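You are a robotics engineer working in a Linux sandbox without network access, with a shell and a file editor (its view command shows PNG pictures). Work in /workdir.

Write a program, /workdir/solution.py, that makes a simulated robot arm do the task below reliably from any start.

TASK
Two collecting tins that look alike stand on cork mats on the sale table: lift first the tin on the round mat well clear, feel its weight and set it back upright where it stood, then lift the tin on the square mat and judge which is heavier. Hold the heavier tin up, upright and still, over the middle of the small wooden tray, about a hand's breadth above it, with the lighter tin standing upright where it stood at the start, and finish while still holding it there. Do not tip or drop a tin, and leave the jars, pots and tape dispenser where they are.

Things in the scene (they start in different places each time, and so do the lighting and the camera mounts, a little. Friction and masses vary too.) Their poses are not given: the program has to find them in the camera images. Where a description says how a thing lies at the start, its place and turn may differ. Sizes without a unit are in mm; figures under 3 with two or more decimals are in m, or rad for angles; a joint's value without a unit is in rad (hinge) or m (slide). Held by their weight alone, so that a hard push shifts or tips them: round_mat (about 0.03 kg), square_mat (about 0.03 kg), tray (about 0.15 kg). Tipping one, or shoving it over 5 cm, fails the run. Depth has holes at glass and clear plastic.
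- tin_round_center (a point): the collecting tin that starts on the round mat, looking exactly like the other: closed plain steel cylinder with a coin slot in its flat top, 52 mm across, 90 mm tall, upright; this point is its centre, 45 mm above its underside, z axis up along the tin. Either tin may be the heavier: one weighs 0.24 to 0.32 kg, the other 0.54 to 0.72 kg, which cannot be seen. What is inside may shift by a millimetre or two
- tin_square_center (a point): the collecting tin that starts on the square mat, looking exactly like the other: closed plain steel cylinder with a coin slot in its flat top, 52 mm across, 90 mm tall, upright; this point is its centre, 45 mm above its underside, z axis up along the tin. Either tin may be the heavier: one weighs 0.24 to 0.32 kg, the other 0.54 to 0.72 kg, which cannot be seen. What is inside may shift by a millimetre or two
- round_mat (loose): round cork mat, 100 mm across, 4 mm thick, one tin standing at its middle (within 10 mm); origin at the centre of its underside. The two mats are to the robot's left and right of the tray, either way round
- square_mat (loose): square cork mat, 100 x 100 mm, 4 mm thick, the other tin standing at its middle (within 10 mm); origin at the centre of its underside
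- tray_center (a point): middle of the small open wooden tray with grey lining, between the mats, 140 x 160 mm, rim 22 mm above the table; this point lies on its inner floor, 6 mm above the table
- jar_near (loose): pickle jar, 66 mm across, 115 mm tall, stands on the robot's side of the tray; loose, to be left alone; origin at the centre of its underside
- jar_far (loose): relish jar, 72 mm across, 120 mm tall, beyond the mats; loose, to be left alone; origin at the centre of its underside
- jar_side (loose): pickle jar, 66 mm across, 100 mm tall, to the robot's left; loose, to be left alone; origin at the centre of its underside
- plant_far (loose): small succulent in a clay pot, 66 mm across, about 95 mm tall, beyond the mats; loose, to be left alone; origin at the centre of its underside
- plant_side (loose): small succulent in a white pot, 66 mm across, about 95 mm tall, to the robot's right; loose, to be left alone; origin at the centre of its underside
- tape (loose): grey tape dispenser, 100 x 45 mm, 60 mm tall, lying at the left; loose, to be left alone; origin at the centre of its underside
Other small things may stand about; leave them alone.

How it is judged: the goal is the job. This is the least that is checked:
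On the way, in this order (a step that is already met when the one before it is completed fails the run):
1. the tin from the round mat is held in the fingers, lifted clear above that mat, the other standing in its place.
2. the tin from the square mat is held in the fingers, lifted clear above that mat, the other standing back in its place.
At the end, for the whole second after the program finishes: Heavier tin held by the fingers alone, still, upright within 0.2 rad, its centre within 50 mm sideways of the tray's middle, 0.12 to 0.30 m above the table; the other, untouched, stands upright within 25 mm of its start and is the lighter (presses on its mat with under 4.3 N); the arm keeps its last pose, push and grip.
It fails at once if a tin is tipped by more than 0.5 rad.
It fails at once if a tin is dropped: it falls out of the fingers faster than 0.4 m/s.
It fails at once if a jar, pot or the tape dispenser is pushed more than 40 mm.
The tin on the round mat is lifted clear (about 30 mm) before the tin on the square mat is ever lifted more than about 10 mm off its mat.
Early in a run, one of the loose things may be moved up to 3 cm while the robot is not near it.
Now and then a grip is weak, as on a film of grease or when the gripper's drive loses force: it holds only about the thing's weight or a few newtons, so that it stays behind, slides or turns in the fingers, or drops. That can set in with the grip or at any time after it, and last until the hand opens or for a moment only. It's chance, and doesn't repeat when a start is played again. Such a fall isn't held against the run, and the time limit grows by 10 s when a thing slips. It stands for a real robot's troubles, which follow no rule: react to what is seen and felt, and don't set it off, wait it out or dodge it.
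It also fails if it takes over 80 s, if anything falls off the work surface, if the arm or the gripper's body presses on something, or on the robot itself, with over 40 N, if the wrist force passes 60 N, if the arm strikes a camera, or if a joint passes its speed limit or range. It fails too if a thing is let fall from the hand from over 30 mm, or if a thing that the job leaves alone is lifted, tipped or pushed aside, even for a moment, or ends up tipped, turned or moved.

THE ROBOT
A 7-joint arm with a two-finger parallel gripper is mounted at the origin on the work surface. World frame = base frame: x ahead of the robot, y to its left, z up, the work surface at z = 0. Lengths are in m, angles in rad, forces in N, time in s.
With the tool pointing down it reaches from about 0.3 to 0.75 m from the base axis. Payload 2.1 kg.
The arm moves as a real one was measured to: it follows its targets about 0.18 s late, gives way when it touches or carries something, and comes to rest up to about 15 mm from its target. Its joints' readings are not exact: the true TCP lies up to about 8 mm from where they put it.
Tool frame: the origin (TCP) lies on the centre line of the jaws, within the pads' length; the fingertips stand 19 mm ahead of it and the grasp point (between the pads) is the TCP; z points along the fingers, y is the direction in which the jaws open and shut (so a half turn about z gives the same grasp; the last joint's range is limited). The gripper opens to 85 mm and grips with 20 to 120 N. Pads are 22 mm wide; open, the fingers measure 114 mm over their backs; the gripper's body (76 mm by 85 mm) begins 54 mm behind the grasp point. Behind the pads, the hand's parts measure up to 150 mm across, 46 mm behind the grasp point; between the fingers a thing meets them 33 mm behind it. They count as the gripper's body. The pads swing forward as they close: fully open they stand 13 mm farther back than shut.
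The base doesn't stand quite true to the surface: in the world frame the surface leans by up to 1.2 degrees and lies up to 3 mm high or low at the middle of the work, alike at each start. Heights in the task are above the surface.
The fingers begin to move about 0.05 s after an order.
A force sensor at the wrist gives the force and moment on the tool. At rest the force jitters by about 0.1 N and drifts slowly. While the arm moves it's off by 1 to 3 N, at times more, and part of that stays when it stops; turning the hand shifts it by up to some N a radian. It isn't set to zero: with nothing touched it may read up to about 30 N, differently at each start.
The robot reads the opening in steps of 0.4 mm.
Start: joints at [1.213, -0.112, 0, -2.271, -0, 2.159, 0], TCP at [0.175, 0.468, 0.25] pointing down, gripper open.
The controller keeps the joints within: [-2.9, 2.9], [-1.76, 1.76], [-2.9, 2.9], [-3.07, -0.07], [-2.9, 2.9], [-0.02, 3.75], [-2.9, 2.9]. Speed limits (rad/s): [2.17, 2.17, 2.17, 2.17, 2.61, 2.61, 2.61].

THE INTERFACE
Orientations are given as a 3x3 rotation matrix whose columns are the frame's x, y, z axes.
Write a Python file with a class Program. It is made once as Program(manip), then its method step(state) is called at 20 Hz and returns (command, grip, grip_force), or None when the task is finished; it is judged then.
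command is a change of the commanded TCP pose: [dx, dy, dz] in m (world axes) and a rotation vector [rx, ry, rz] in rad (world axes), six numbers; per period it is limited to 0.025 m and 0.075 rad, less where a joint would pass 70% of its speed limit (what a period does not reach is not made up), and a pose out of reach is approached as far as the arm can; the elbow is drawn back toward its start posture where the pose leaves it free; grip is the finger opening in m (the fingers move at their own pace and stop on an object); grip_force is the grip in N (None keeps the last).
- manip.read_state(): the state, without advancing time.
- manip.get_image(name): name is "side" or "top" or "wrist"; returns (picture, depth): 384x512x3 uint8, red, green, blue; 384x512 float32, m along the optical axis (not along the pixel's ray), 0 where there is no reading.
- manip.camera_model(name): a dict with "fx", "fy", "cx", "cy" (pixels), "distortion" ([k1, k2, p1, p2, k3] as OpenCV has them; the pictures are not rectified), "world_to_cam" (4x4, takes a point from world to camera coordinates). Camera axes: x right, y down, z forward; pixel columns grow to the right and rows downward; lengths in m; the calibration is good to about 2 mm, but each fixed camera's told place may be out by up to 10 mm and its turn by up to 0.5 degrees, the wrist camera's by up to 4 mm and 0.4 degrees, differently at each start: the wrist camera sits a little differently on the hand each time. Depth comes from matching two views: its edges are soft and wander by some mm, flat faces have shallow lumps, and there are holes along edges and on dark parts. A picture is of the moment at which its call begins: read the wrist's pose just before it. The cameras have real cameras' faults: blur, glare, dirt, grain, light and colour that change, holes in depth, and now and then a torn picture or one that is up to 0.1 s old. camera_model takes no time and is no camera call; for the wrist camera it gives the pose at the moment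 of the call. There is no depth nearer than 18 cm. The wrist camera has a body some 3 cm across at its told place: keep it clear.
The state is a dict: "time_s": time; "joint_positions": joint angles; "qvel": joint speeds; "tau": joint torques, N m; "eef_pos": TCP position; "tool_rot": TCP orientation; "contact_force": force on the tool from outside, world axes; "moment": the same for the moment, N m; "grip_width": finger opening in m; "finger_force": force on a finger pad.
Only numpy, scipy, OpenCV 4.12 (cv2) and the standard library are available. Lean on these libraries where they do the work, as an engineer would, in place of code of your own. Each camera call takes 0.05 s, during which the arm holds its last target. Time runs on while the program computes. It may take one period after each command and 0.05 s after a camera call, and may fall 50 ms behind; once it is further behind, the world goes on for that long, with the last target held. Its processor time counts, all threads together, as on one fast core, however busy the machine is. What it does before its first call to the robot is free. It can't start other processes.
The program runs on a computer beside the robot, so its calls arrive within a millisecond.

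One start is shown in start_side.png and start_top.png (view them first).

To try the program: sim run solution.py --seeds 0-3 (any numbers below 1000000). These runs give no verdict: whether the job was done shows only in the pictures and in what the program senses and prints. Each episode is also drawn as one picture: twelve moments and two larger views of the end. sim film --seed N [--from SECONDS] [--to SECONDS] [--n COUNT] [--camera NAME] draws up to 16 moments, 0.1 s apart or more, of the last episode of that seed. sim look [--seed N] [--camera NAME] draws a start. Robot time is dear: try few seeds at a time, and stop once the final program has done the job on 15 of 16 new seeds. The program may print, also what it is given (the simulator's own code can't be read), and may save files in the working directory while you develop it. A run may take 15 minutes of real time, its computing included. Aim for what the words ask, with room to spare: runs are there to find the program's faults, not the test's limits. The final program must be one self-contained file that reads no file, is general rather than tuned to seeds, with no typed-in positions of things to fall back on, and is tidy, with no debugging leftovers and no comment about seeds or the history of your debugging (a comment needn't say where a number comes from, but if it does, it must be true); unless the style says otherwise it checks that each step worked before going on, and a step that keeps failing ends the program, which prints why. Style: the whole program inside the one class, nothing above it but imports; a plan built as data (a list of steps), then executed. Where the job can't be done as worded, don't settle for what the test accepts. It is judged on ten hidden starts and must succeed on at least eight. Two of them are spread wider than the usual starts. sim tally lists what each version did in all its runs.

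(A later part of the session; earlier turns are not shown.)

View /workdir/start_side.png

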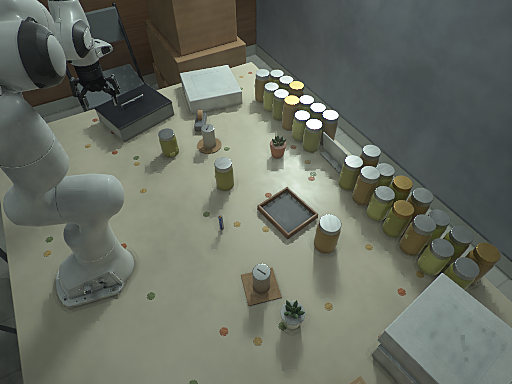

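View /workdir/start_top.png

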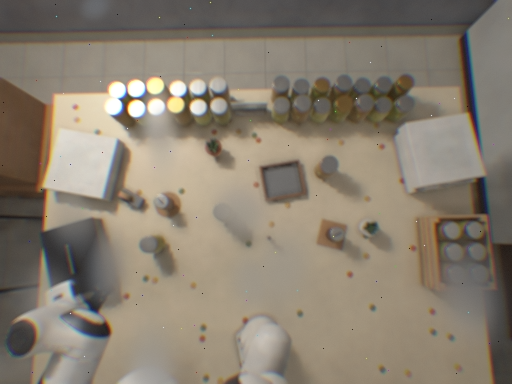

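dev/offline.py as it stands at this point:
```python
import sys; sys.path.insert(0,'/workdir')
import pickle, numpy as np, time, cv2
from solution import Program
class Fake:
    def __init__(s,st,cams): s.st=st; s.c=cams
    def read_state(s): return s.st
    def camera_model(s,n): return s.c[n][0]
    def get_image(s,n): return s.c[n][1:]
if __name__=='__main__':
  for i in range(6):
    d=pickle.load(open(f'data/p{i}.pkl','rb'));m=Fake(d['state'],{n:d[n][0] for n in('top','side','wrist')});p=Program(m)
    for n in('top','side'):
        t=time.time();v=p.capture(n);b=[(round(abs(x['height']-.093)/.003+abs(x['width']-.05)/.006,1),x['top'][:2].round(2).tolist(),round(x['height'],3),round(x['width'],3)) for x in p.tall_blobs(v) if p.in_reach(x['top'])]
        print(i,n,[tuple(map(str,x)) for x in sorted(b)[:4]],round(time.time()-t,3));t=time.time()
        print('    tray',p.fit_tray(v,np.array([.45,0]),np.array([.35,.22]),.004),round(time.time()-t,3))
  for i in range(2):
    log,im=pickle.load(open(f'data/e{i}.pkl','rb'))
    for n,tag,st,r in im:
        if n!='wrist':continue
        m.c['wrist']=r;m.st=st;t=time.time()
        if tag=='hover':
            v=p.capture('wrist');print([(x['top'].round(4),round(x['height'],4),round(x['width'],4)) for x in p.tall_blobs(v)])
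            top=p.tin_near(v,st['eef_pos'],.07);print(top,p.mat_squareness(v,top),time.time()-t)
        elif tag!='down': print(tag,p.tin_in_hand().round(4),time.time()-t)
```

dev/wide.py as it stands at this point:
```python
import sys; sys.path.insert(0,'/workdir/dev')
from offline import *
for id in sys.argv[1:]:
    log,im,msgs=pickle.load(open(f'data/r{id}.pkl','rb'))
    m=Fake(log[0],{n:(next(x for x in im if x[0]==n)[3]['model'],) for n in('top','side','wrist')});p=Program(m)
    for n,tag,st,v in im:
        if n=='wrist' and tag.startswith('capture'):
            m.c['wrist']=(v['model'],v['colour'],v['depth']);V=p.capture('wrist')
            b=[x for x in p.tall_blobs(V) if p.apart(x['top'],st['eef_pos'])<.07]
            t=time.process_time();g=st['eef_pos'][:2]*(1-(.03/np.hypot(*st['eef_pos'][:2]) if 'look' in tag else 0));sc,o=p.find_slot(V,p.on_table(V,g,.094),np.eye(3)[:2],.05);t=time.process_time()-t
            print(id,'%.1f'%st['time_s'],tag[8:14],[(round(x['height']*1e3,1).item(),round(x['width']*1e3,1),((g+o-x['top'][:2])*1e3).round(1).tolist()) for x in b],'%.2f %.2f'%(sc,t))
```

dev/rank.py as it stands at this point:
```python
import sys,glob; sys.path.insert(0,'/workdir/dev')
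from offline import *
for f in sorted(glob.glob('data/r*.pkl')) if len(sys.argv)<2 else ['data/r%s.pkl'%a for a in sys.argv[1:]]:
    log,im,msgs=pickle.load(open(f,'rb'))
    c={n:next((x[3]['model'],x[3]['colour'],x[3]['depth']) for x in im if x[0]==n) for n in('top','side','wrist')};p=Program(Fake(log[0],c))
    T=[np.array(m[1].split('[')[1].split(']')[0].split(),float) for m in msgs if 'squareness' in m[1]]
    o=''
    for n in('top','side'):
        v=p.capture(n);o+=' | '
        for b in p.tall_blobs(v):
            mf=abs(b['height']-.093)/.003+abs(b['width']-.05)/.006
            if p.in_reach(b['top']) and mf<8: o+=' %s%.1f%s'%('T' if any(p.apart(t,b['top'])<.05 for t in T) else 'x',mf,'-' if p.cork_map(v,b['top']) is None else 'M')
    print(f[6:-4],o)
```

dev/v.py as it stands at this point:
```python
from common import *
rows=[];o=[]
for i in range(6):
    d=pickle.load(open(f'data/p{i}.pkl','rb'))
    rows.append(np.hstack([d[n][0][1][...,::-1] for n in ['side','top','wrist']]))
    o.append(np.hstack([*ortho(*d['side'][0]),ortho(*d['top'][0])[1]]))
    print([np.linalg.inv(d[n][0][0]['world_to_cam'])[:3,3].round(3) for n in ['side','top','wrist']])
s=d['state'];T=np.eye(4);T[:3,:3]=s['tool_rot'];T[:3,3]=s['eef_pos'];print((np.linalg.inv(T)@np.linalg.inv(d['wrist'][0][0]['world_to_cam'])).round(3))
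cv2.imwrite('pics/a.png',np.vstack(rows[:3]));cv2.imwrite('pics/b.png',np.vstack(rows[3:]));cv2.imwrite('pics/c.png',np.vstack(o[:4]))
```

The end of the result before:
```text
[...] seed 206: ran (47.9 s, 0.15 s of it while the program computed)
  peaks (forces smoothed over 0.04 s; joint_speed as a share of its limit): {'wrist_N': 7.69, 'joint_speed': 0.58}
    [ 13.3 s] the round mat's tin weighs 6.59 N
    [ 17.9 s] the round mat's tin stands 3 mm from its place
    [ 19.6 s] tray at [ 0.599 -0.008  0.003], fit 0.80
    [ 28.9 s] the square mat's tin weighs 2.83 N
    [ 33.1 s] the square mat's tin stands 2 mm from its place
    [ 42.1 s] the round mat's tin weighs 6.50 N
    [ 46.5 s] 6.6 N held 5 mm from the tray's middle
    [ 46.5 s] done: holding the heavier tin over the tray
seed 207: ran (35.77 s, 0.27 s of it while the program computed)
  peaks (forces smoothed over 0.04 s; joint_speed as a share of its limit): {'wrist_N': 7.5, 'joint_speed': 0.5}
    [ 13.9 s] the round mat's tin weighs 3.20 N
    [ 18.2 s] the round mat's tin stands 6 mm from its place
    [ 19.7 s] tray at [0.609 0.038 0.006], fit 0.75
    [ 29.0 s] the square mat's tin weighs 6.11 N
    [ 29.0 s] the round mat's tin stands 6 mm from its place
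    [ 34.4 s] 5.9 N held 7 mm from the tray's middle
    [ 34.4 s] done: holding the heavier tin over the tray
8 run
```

```bash
cd /workdir; sim run solution.py --seeds 208-215 | grep -v "squareness\|is the heavier\|drawn\|printed"; sim tally | tail -20; python3 - <<'E'
import cv2,glob,numpy as np
for k,r in enumerate((range(200,208),range(208,216))):
    T=[]
    for s in r:
        f=sorted(glob.glob(f'pics/film_*_{s}.png'))[-1];im=cv2.imread(f)
        a=cv2.resize(im[675:],(800,300));b=cv2.resize(im[0:225,0:300],(200,150));c=cv2.resize(im[450:675,900:],(200,150))
        t=np.hstack([np.vstack([b,c]),a]);cv2.putText(t,str(s),(210,40),0,.8,(0,0,255),2);T.append(t)
    cv2.imwrite(f'pics/end{k}.png',np.vstack([np.hstack(T[i:i+2]) for i in range(0,8,2)]))
E
```

View /workdir/pics/end0.png

View /workdir/pics/end1.png

```text
seed 208: ran (52.48 s, 0.28 s of it while the program computed)
  peaks (forces smoothed over 0.04 s; joint_speed as a share of its limit): {'wrist_N': 8.36, 'joint_speed': 0.47}
    [ 14.7 s] lift_and_weigh(round) failed: the grip fell to 3 N
    [ 23.3 s] the round mat's tin weighs 3.46 N
    [ 27.4 s] the round mat's tin stands 1 mm from its place
    [ 29.4 s] tray at [0.506 0.07  0.007], fit 0.67
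    [ 38.7 s] lift_and_weigh(square) failed: the grip fell to 28 N
    [ 46.5 s] the square mat's tin weighs 7.18 N
    [ 46.5 s] the round mat's tin stands 1 mm from its place
    [ 51.1 s] 7.0 N held 4 mm from the tray's middle
    [ 51.1 s] done: holding the heavier tin over the tray
seed 209: ran (50.87 s, 0.37 s of it while the program computed)
  peaks (forces smoothed over 0.04 s; joint_speed as a share of its limit): {'wrist_N': 8.34, 'joint_speed': 0.63}
    [ 13.6 s] the round mat's tin weighs 2.69 N
    [ 17.8 s] the round mat's tin stands 4 mm from its place
    [ 19.5 s] tray at [ 0.664 -0.067  0.007], fit 0.70
    [ 28.6 s] lift_and_weigh(square) failed: the grip fell to 10 N
    [ 36.5 s] lift_and_weigh(square) failed: the grip fell to 7 N
    [ 44.1 s] the square mat's tin weighs 6.93 N
    [ 44.1 s] the round mat's tin stands 4 mm from its place
    [ 49.5 s] 7.0 N held 6 mm from the tray's middle
    [ 49.5 s] done: holding the heavier tin over the tray
seed 210: ran (33.4 s, 0.45 s of it while the program computed)
  peaks (forces smoothed over 0.04 s; joint_speed as a share of its limit): {'wrist_N': 8.25, 'joint_speed': 0.45}
    [ 11.7 s] the round mat's tin weighs 3.32 N
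    [ 16.1 s] the round mat's tin stands 1 mm from its place
    [ 17.8 s] tray at [0.693 0.054 0.007], fit 0.69
    [ 26.7 s] the square mat's tin weighs 7.08 N
    [ 26.7 s] the round mat's tin stands 1 mm from its place
    [ 32.0 s] 7.1 N held 6 mm from the tray's middle
    [ 32.0 s] done: holding the heavier tin over the tray
seed 211: ran (34.36 s, 0.21 s of it while the program computed)
  peaks (forces smoothed over 0.04 s; joint_speed as a share of its limit): {'wrist_N': 7.82, 'joint_speed': 0.27}
    [ 13.7 s] the round mat's tin weighs 3.06 N
    [ 18.0 s] the round mat's tin stands 5 mm from its place
    [ 19.6 s] tray at [0.539 0.032 0.003], fit 0.74
    [ 28.3 s] the square mat's tin weighs 6.76 N
    [ 28.3 s] the round mat's tin stands 5 mm from its place
    [ 33.0 s] 6.5 N held 5 mm from the tray's middle
    [ 33.0 s] done: holding the heavier tin over the tray
seed 212: ran (47.18 s, 0.07 s of it while the program computed)
  peaks (forces smoothed over 0.04 s; joint_speed as a share of its limit): {'wrist_N': 8.45, 'joint_speed': 0.45}
    [ 13.1 s] the round mat's tin weighs 6.55 N
    [ 17.5 s] the round mat's tin stands 5 mm from its place
    [ 19.0 s] tray at [ 0.603 -0.077  0.006], fit 0.72
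    [ 28.1 s] the square mat's tin weighs 3.34 N
    [ 32.3 s] the square mat's tin stands 2 mm from its place
    [ 41.5 s] the round mat's tin weighs 6.55 N
    [ 45.8 s] 6.7 N held 5 mm from the tray's middle
    [ 45.8 s] done: holding the heavier tin over the tray
seed 213: ran (45.55 s, 0.15 s of it while the program computed)
  peaks (forces smoothed over 0.04 s; joint_speed as a share of its limit): {'wrist_N': 7.95, 'joint_speed': 0.61}
    [ 11.9 s] the round mat's tin weighs 6.72 N
    [ 16.4 s] the round mat's tin stands 5 mm from its place
    [ 17.8 s] tray at [0.462 0.093 0.006], fit 0.66
    [ 26.4 s] the square mat's tin weighs 2.56 N
    [ 31.0 s] the square mat's tin stands 3 mm from its place
    [ 39.7 s] the round mat's tin weighs 6.68 N
    [ 44.2 s] 6.6 N held 3 mm from the tray's middle
    [ 44.2 s] done: holding the heavier tin over the tray
seed 214: ran (47.84 s, 0.14 s of it while the program computed)
  peaks (forces smoothed over 0.04 s; joint_speed as a share of its limit): {'wrist_N': 8.17, 'joint_speed': 0.49}
    [ 13.1 s] the round mat's tin weighs 7.04 N
    [ 17.9 s] the round mat's tin stands 3 mm from its place
    [ 19.5 s] tray at [0.699 0.083 0.008], fit 0.75
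    [ 28.9 s] the square mat's tin weighs 3.10 N
    [ 33.4 s] the square mat's tin stands 3 mm from its place
    [ 42.2 s] the round mat's tin weighs 7.05 N
    [ 46.5 s] 7.0 N held 5 mm from the tray's middle
    [ 46.5 s] done: holding the heavier tin over the tray
seed 215: ran (50.26 s, 0.06 s of it while the program computed)
  peaks (forces smoothed over 0.04 s; joint_speed as a share of its limit): {'wrist_N': 7.97, 'joint_speed': 0.42}
    [ 15.0 s] the round mat's tin weighs 6.59 N
    [ 19.6 s] the round mat's tin stands 5 mm from its place
    [ 21.1 s] tray at [ 0.68  -0.009  0.004], fit 0.72
    [ 30.0 s] the square mat's tin weighs 3.33 N
    [ 34.2 s] the square mat's tin stands 4 mm from its place
    [ 44.5 s] the round mat's tin weighs 6.56 N
    [ 48.9 s] 6.5 N held 6 mm from the tray's middle
    [ 48.9 s] done: holding the heavier tin over the tray
8 run
version 1, dev/probe.py: 6 runs, on seeds 0-5; peak wrist force 0 N, highest fall 0 mm, largest shift of a thing to be left alone 0 mm
version 2, dev/exp1.py: 2 runs, on seeds 1,4; peak wrist force 12 N, highest fall 1 mm, largest shift of a thing to be left alone 5 mm
version 3, dev/run.py: 4 runs, on seeds 0,2-3,5; peak wrist force 11 N, highest fall 0 mm, largest shift of a thing to be left alone 430 mm
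version 4, dev/run.py: 4 runs, on seeds 6-9; peak wrist force 12 N, highest fall 0 mm, largest shift of a thing to be left alone 400 mm
version 5, dev/injA.py: 1 runs, on seeds 9; peak wrist force 7 N, highest fall 36 mm, largest shift of a thing to be left alone 361 mm
version 6, dev/injB.py: 1 runs, on seeds 9; peak wrist force 8 N, highest fall 103 mm, largest shift of a thing to be left alone 358 mm
version 7, dev/injC.py: 1 runs, on seeds 6; peak wrist force 24 N, highest fall 1 mm, largest shift of a thing to be left alone 400 mm
version 8, dev/run.py: 6 runs, on seeds 10-15; peak wrist force 9 N, highest fall 1 mm, largest shift of a thing to be left alone 447 mm
version 9, solution.py: 8 runs, on seeds 100-107; peak wrist force 8 N, highest fall 1 mm, largest shift of a thing to be left alone 396 mm
version 10, dev/run.py: 3 runs, on seeds 103-104,106; peak wrist force 8 N, highest fall 1 mm, largest shift of a thing to be left alone 393 mm
version 11, dev/injD.py: 3 runs, on seeds 15,103,106; peak wrist force 7 N, highest fall 0 mm, largest shift of a thing to be left alone 6 mm
version 12, solution.py as it stands: 16 runs, on seeds 200-215; peak wrist force 8 N, highest fall 1 mm, largest shift of a thing to be left alone 469 mm
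```

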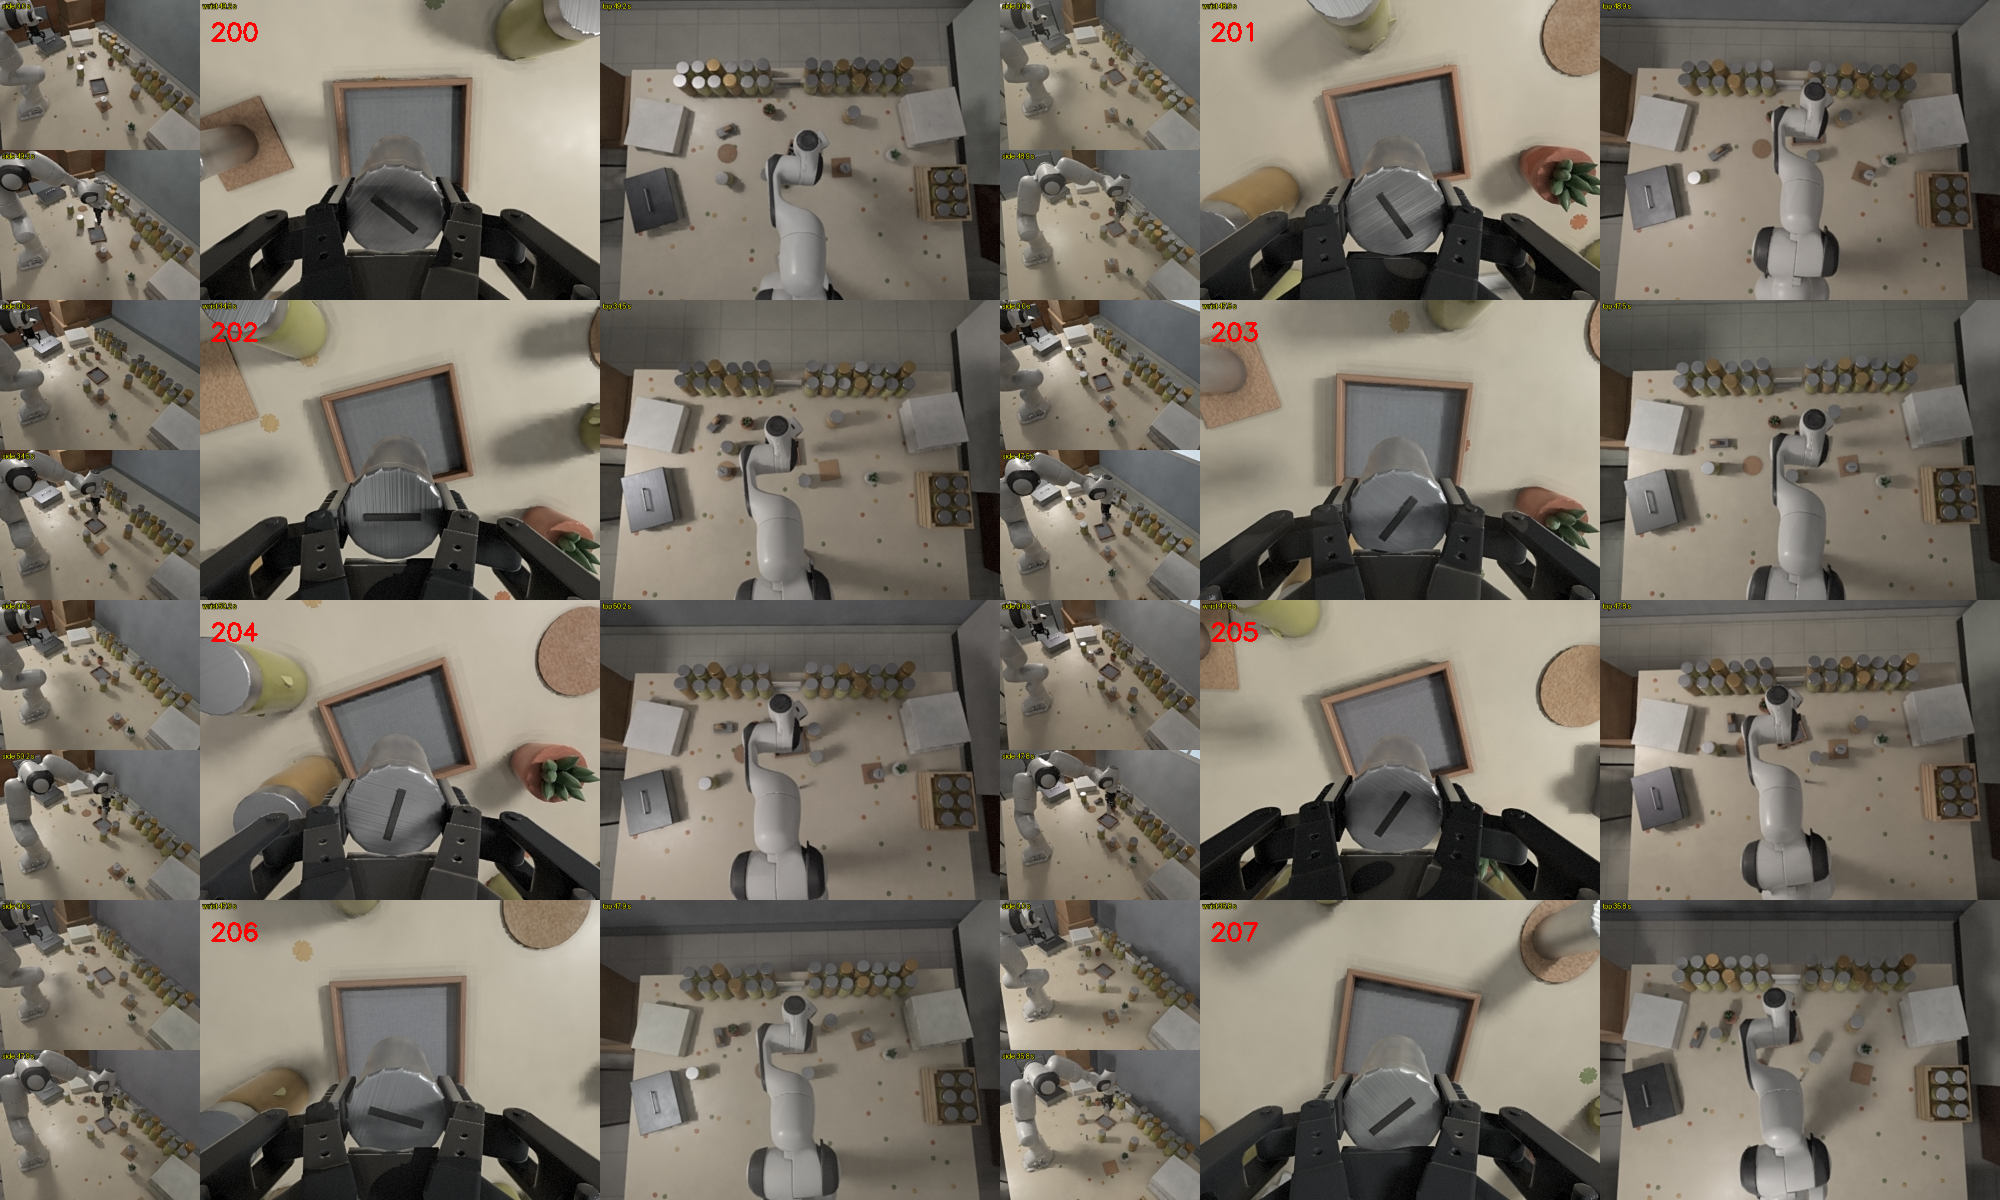

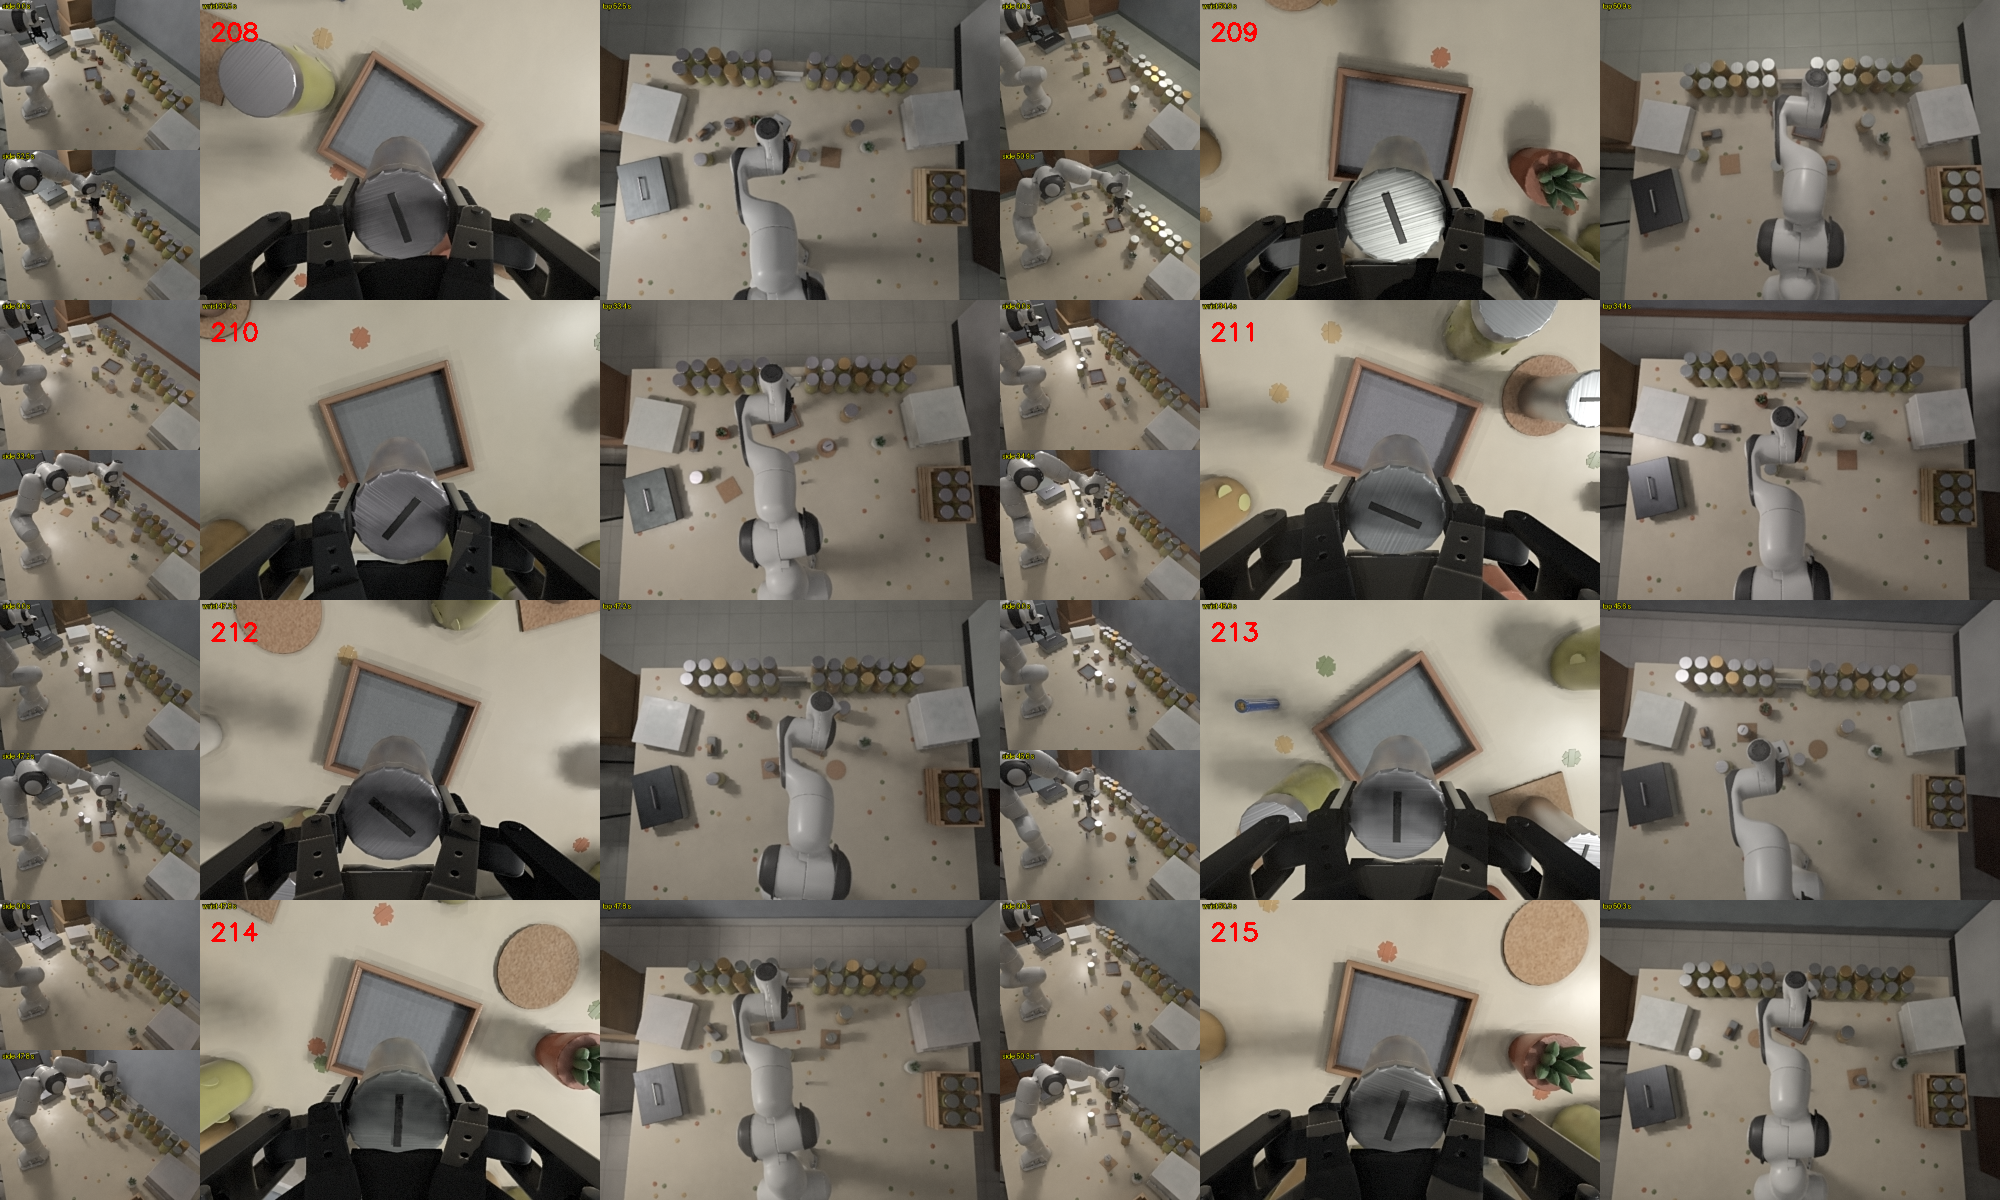

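```bash
cd /workdir; cat > dev/shift.py <<'E'
import sys,glob; sys.path.insert(0,'/workdir/dev')
from offline import *
for f in sorted(glob.glob('data/r*.pkl')):
    log,im,msgs=pickle.load(open(f,'rb'))
    if not any('done' in m[1] for m in msgs): continue
    S=[x[3] for x in im if x[0]=='side'];m=Fake(log[0],{n:(next(x for x in im if x[0]==n)[3]['model'],) for n in('top','side','wrist')});p=Program(m);B=[]
    for v in (S[0],S[-1]):
        m.c['side']=(v['model'],v['colour'],v['depth']);B.append([b['top'] for b in p.tall_blobs(p.capture('side')) if p.in_reach(b['top']) and abs(b['top'][1])<.55])
    T={x[1].split()[0]:np.array(x[1].split('[')[1].split(']')[0].split(),float) for x in msgs if 'squareness' in x[1]}
    h=T[[x[1].split()[1] for x in msgs if 'is the heavier' in x[1]][0]]
    print(f[6:-4],'tin carried %.0f mm;'%(1e3*np.linalg.norm(log[-1]['eef_pos']+[0,0,.02]-h)),'others',[round(1e3*min(p.apart(a,b) for b in B[1])) for a in B[0] if all(p.apart(a,t)>.05 for t in T.values())])
E
python3 dev/shift.py; python3 - <<'E'
import cv2,glob,numpy as np
T=[]
for s in range(200,216):
    im=cv2.imread(sorted(glob.glob(f'pics/film_*_{s}.png'))[-1]);a=cv2.cvtColor(im[0:225,0:300],6);b=cv2.cvtColor(im[450:675,900:],6)
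    t=cv2.resize(np.dstack([b,b,a])[40:215,60:250],None,fx=2.5,fy=2.5,interpolation=cv2.INTER_CUBIC);cv2.putText(t,str(s),(5,430),0,.8,(0,255,255),2);T.append(t)
cv2.imwrite('pics/a.png',np.vstack([np.hstack(T[i:i+4]) for i in range(0,16,4)]))
E
```

View /workdir/pics/a.png

```text
10984481 tin carried 359 mm; others [3, 12, 2, 97, 2]
11541337 tin carried 263 mm; others [2, 5, 107, 5, 158, 2]
12300348 tin carried 409 mm; others [3, 1, 2, 113, 8, 7]
13247048 tin carried 448 mm; others [5, 2, 3, 130, 3]
14242614 tin carried 206 mm; others [9, 4, 11, 39, 1]
14290348 tin carried 409 mm; others [5, 4, 1, 113, 3]
14878504 tin carried 371 mm; others [13, 3, 2, 201, 3, 294]
15317536 tin carried 262 mm; others [2, 1, 7, 59, 156, 1]
15377245 tin carried 409 mm; others [5, 12, 2, 6]
1776452 tin carried 362 mm; others [1, 2, 10, 103, 3]
2141645 tin carried 453 mm; others [1, 8, 20, 173, 2]
5718483 tin carried 343 mm; others [6, 5, 4, 3]
5794501 tin carried 362 mm; others [1, 6, 3, 98, 3, 203]
6010451 tin carried 360 mm; others [4, 4, 1, 3, 3]
9355612 tin carried 404 mm; others [0, 13, 2, 223, 6]
9946646 tin carried 433 mm; others [4, 2, 7, 3]
```

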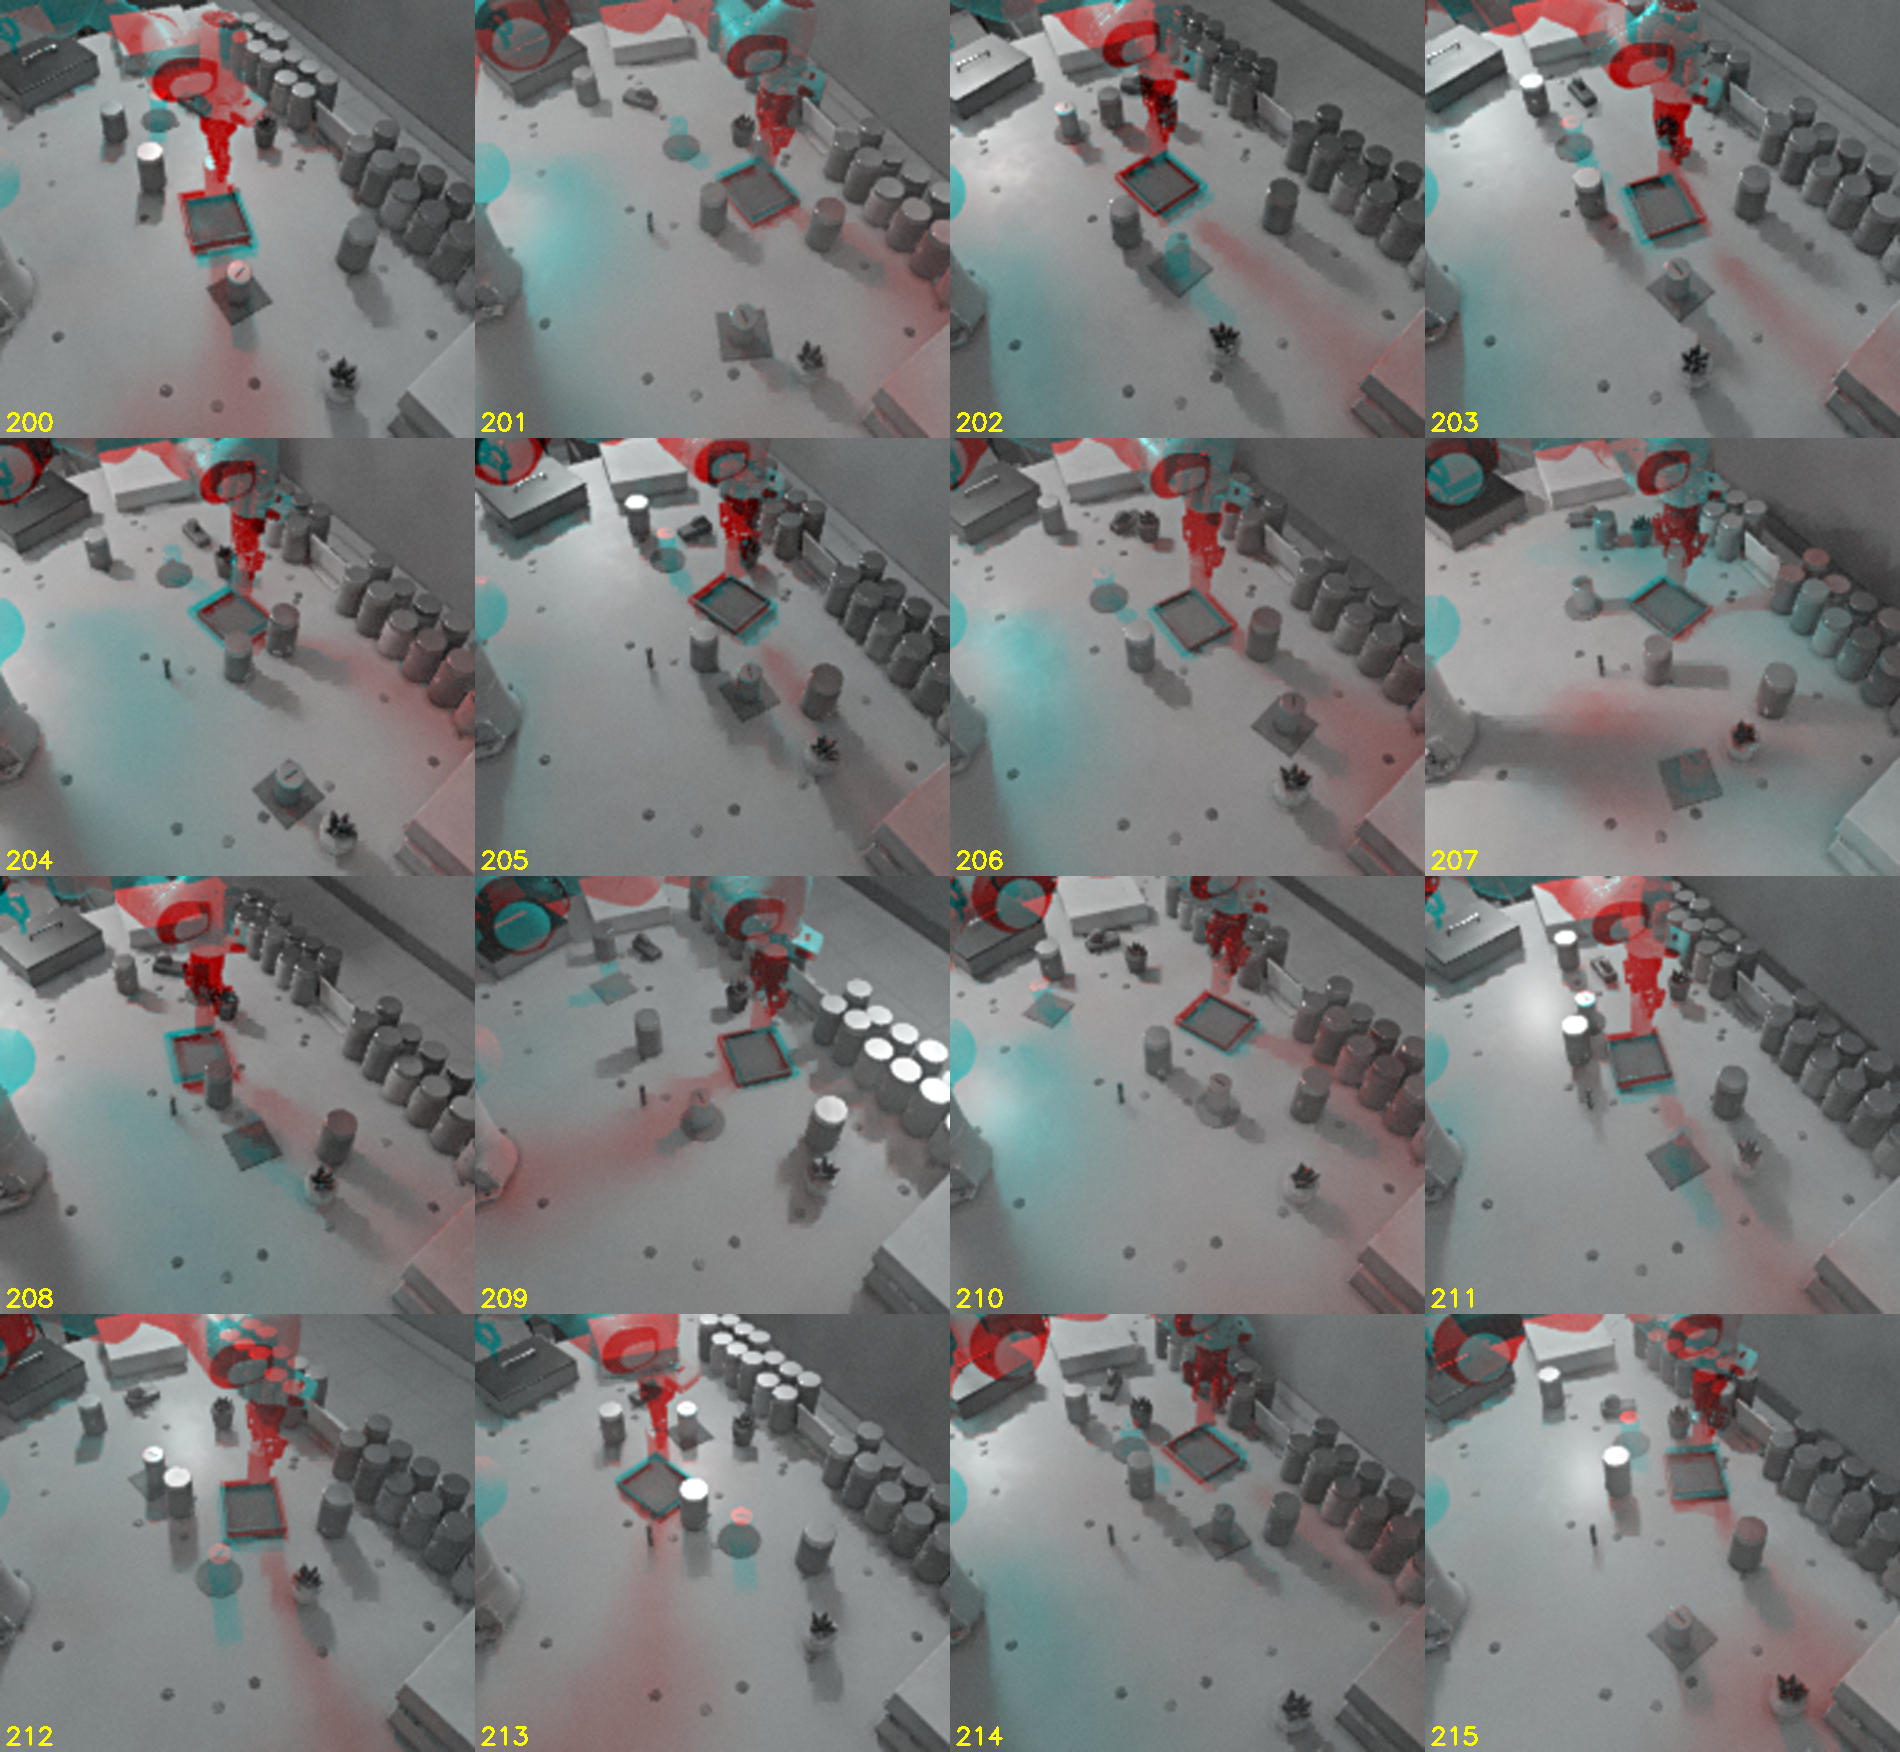

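```bash
cd /workdir; for s in 204 208; do sim film --seed $s --from 0 --to 15 --n 16 --camera side; done; python3 - <<'E'
import cv2,glob,os,numpy as np
F=sorted(glob.glob('pics/*.png'),key=os.path.getmtime)[-2:];O=[]
for f in F:
    im=cv2.imread(f);h,w=im.shape[0]//4,im.shape[1]//4;print(f,im.shape)
    fr=[im[r*h:(r+1)*h,c*w:(c+1)*w] for r in range(4) for c in range(4)];a=cv2.cvtColor(fr[0],6)
    T=[np.dstack([cv2.cvtColor(x,6)]*2+[a]) for x in fr[1:9]];O+=[np.hstack(T[:4]),np.hstack(T[4:])]
cv2.imwrite('pics/a.png',cv2.resize(np.vstack(O),(1800,1350)))
E
```

View /workdir/pics/a.png

```text
picture: /workdir/pics/part_0_204.png
picture: /workdir/pics/part_1_208.png
pics/part_0_204.png (900, 1200, 3)
pics/part_1_208.png (900, 1200, 3)
```

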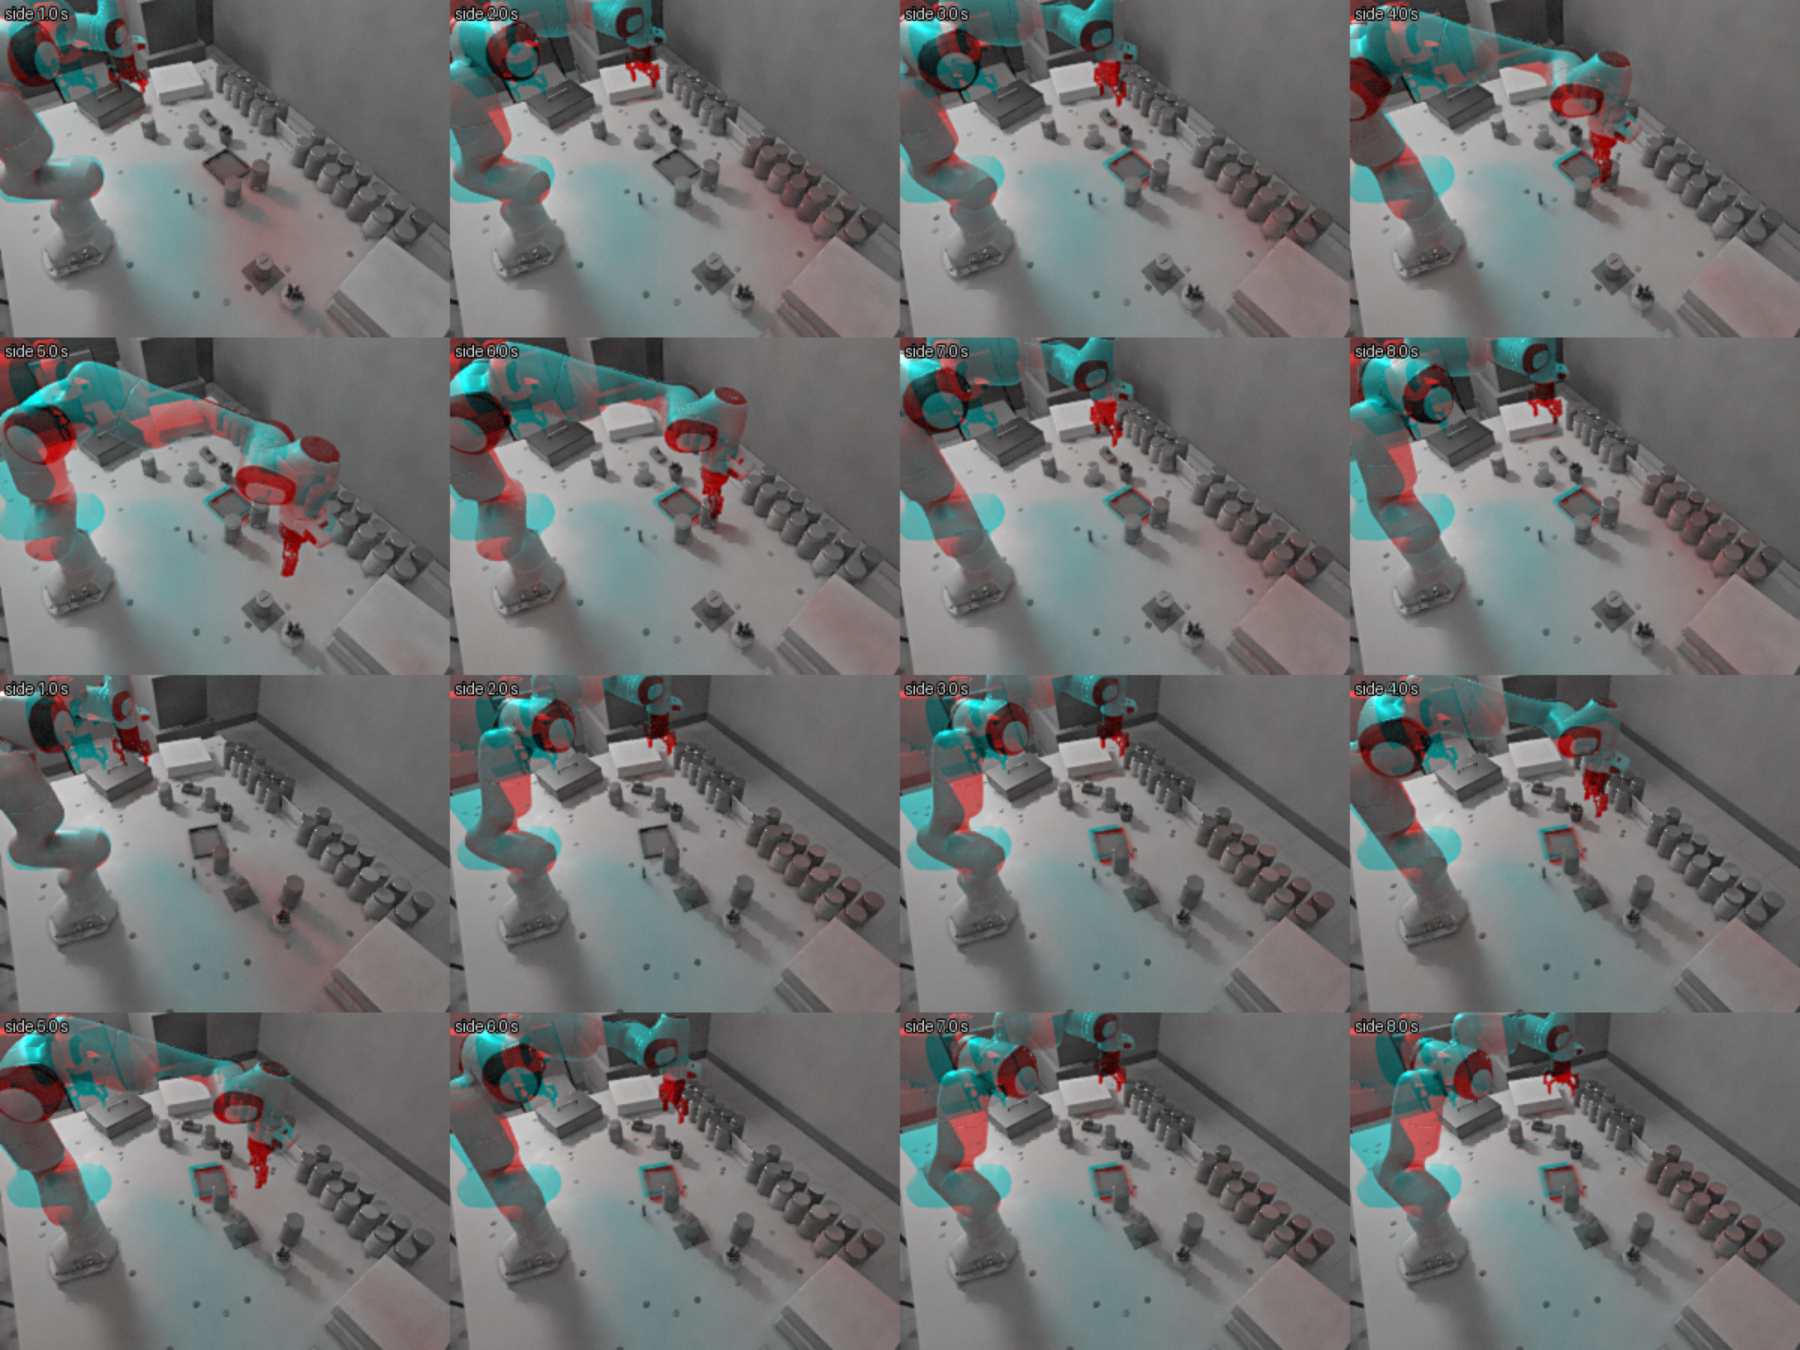

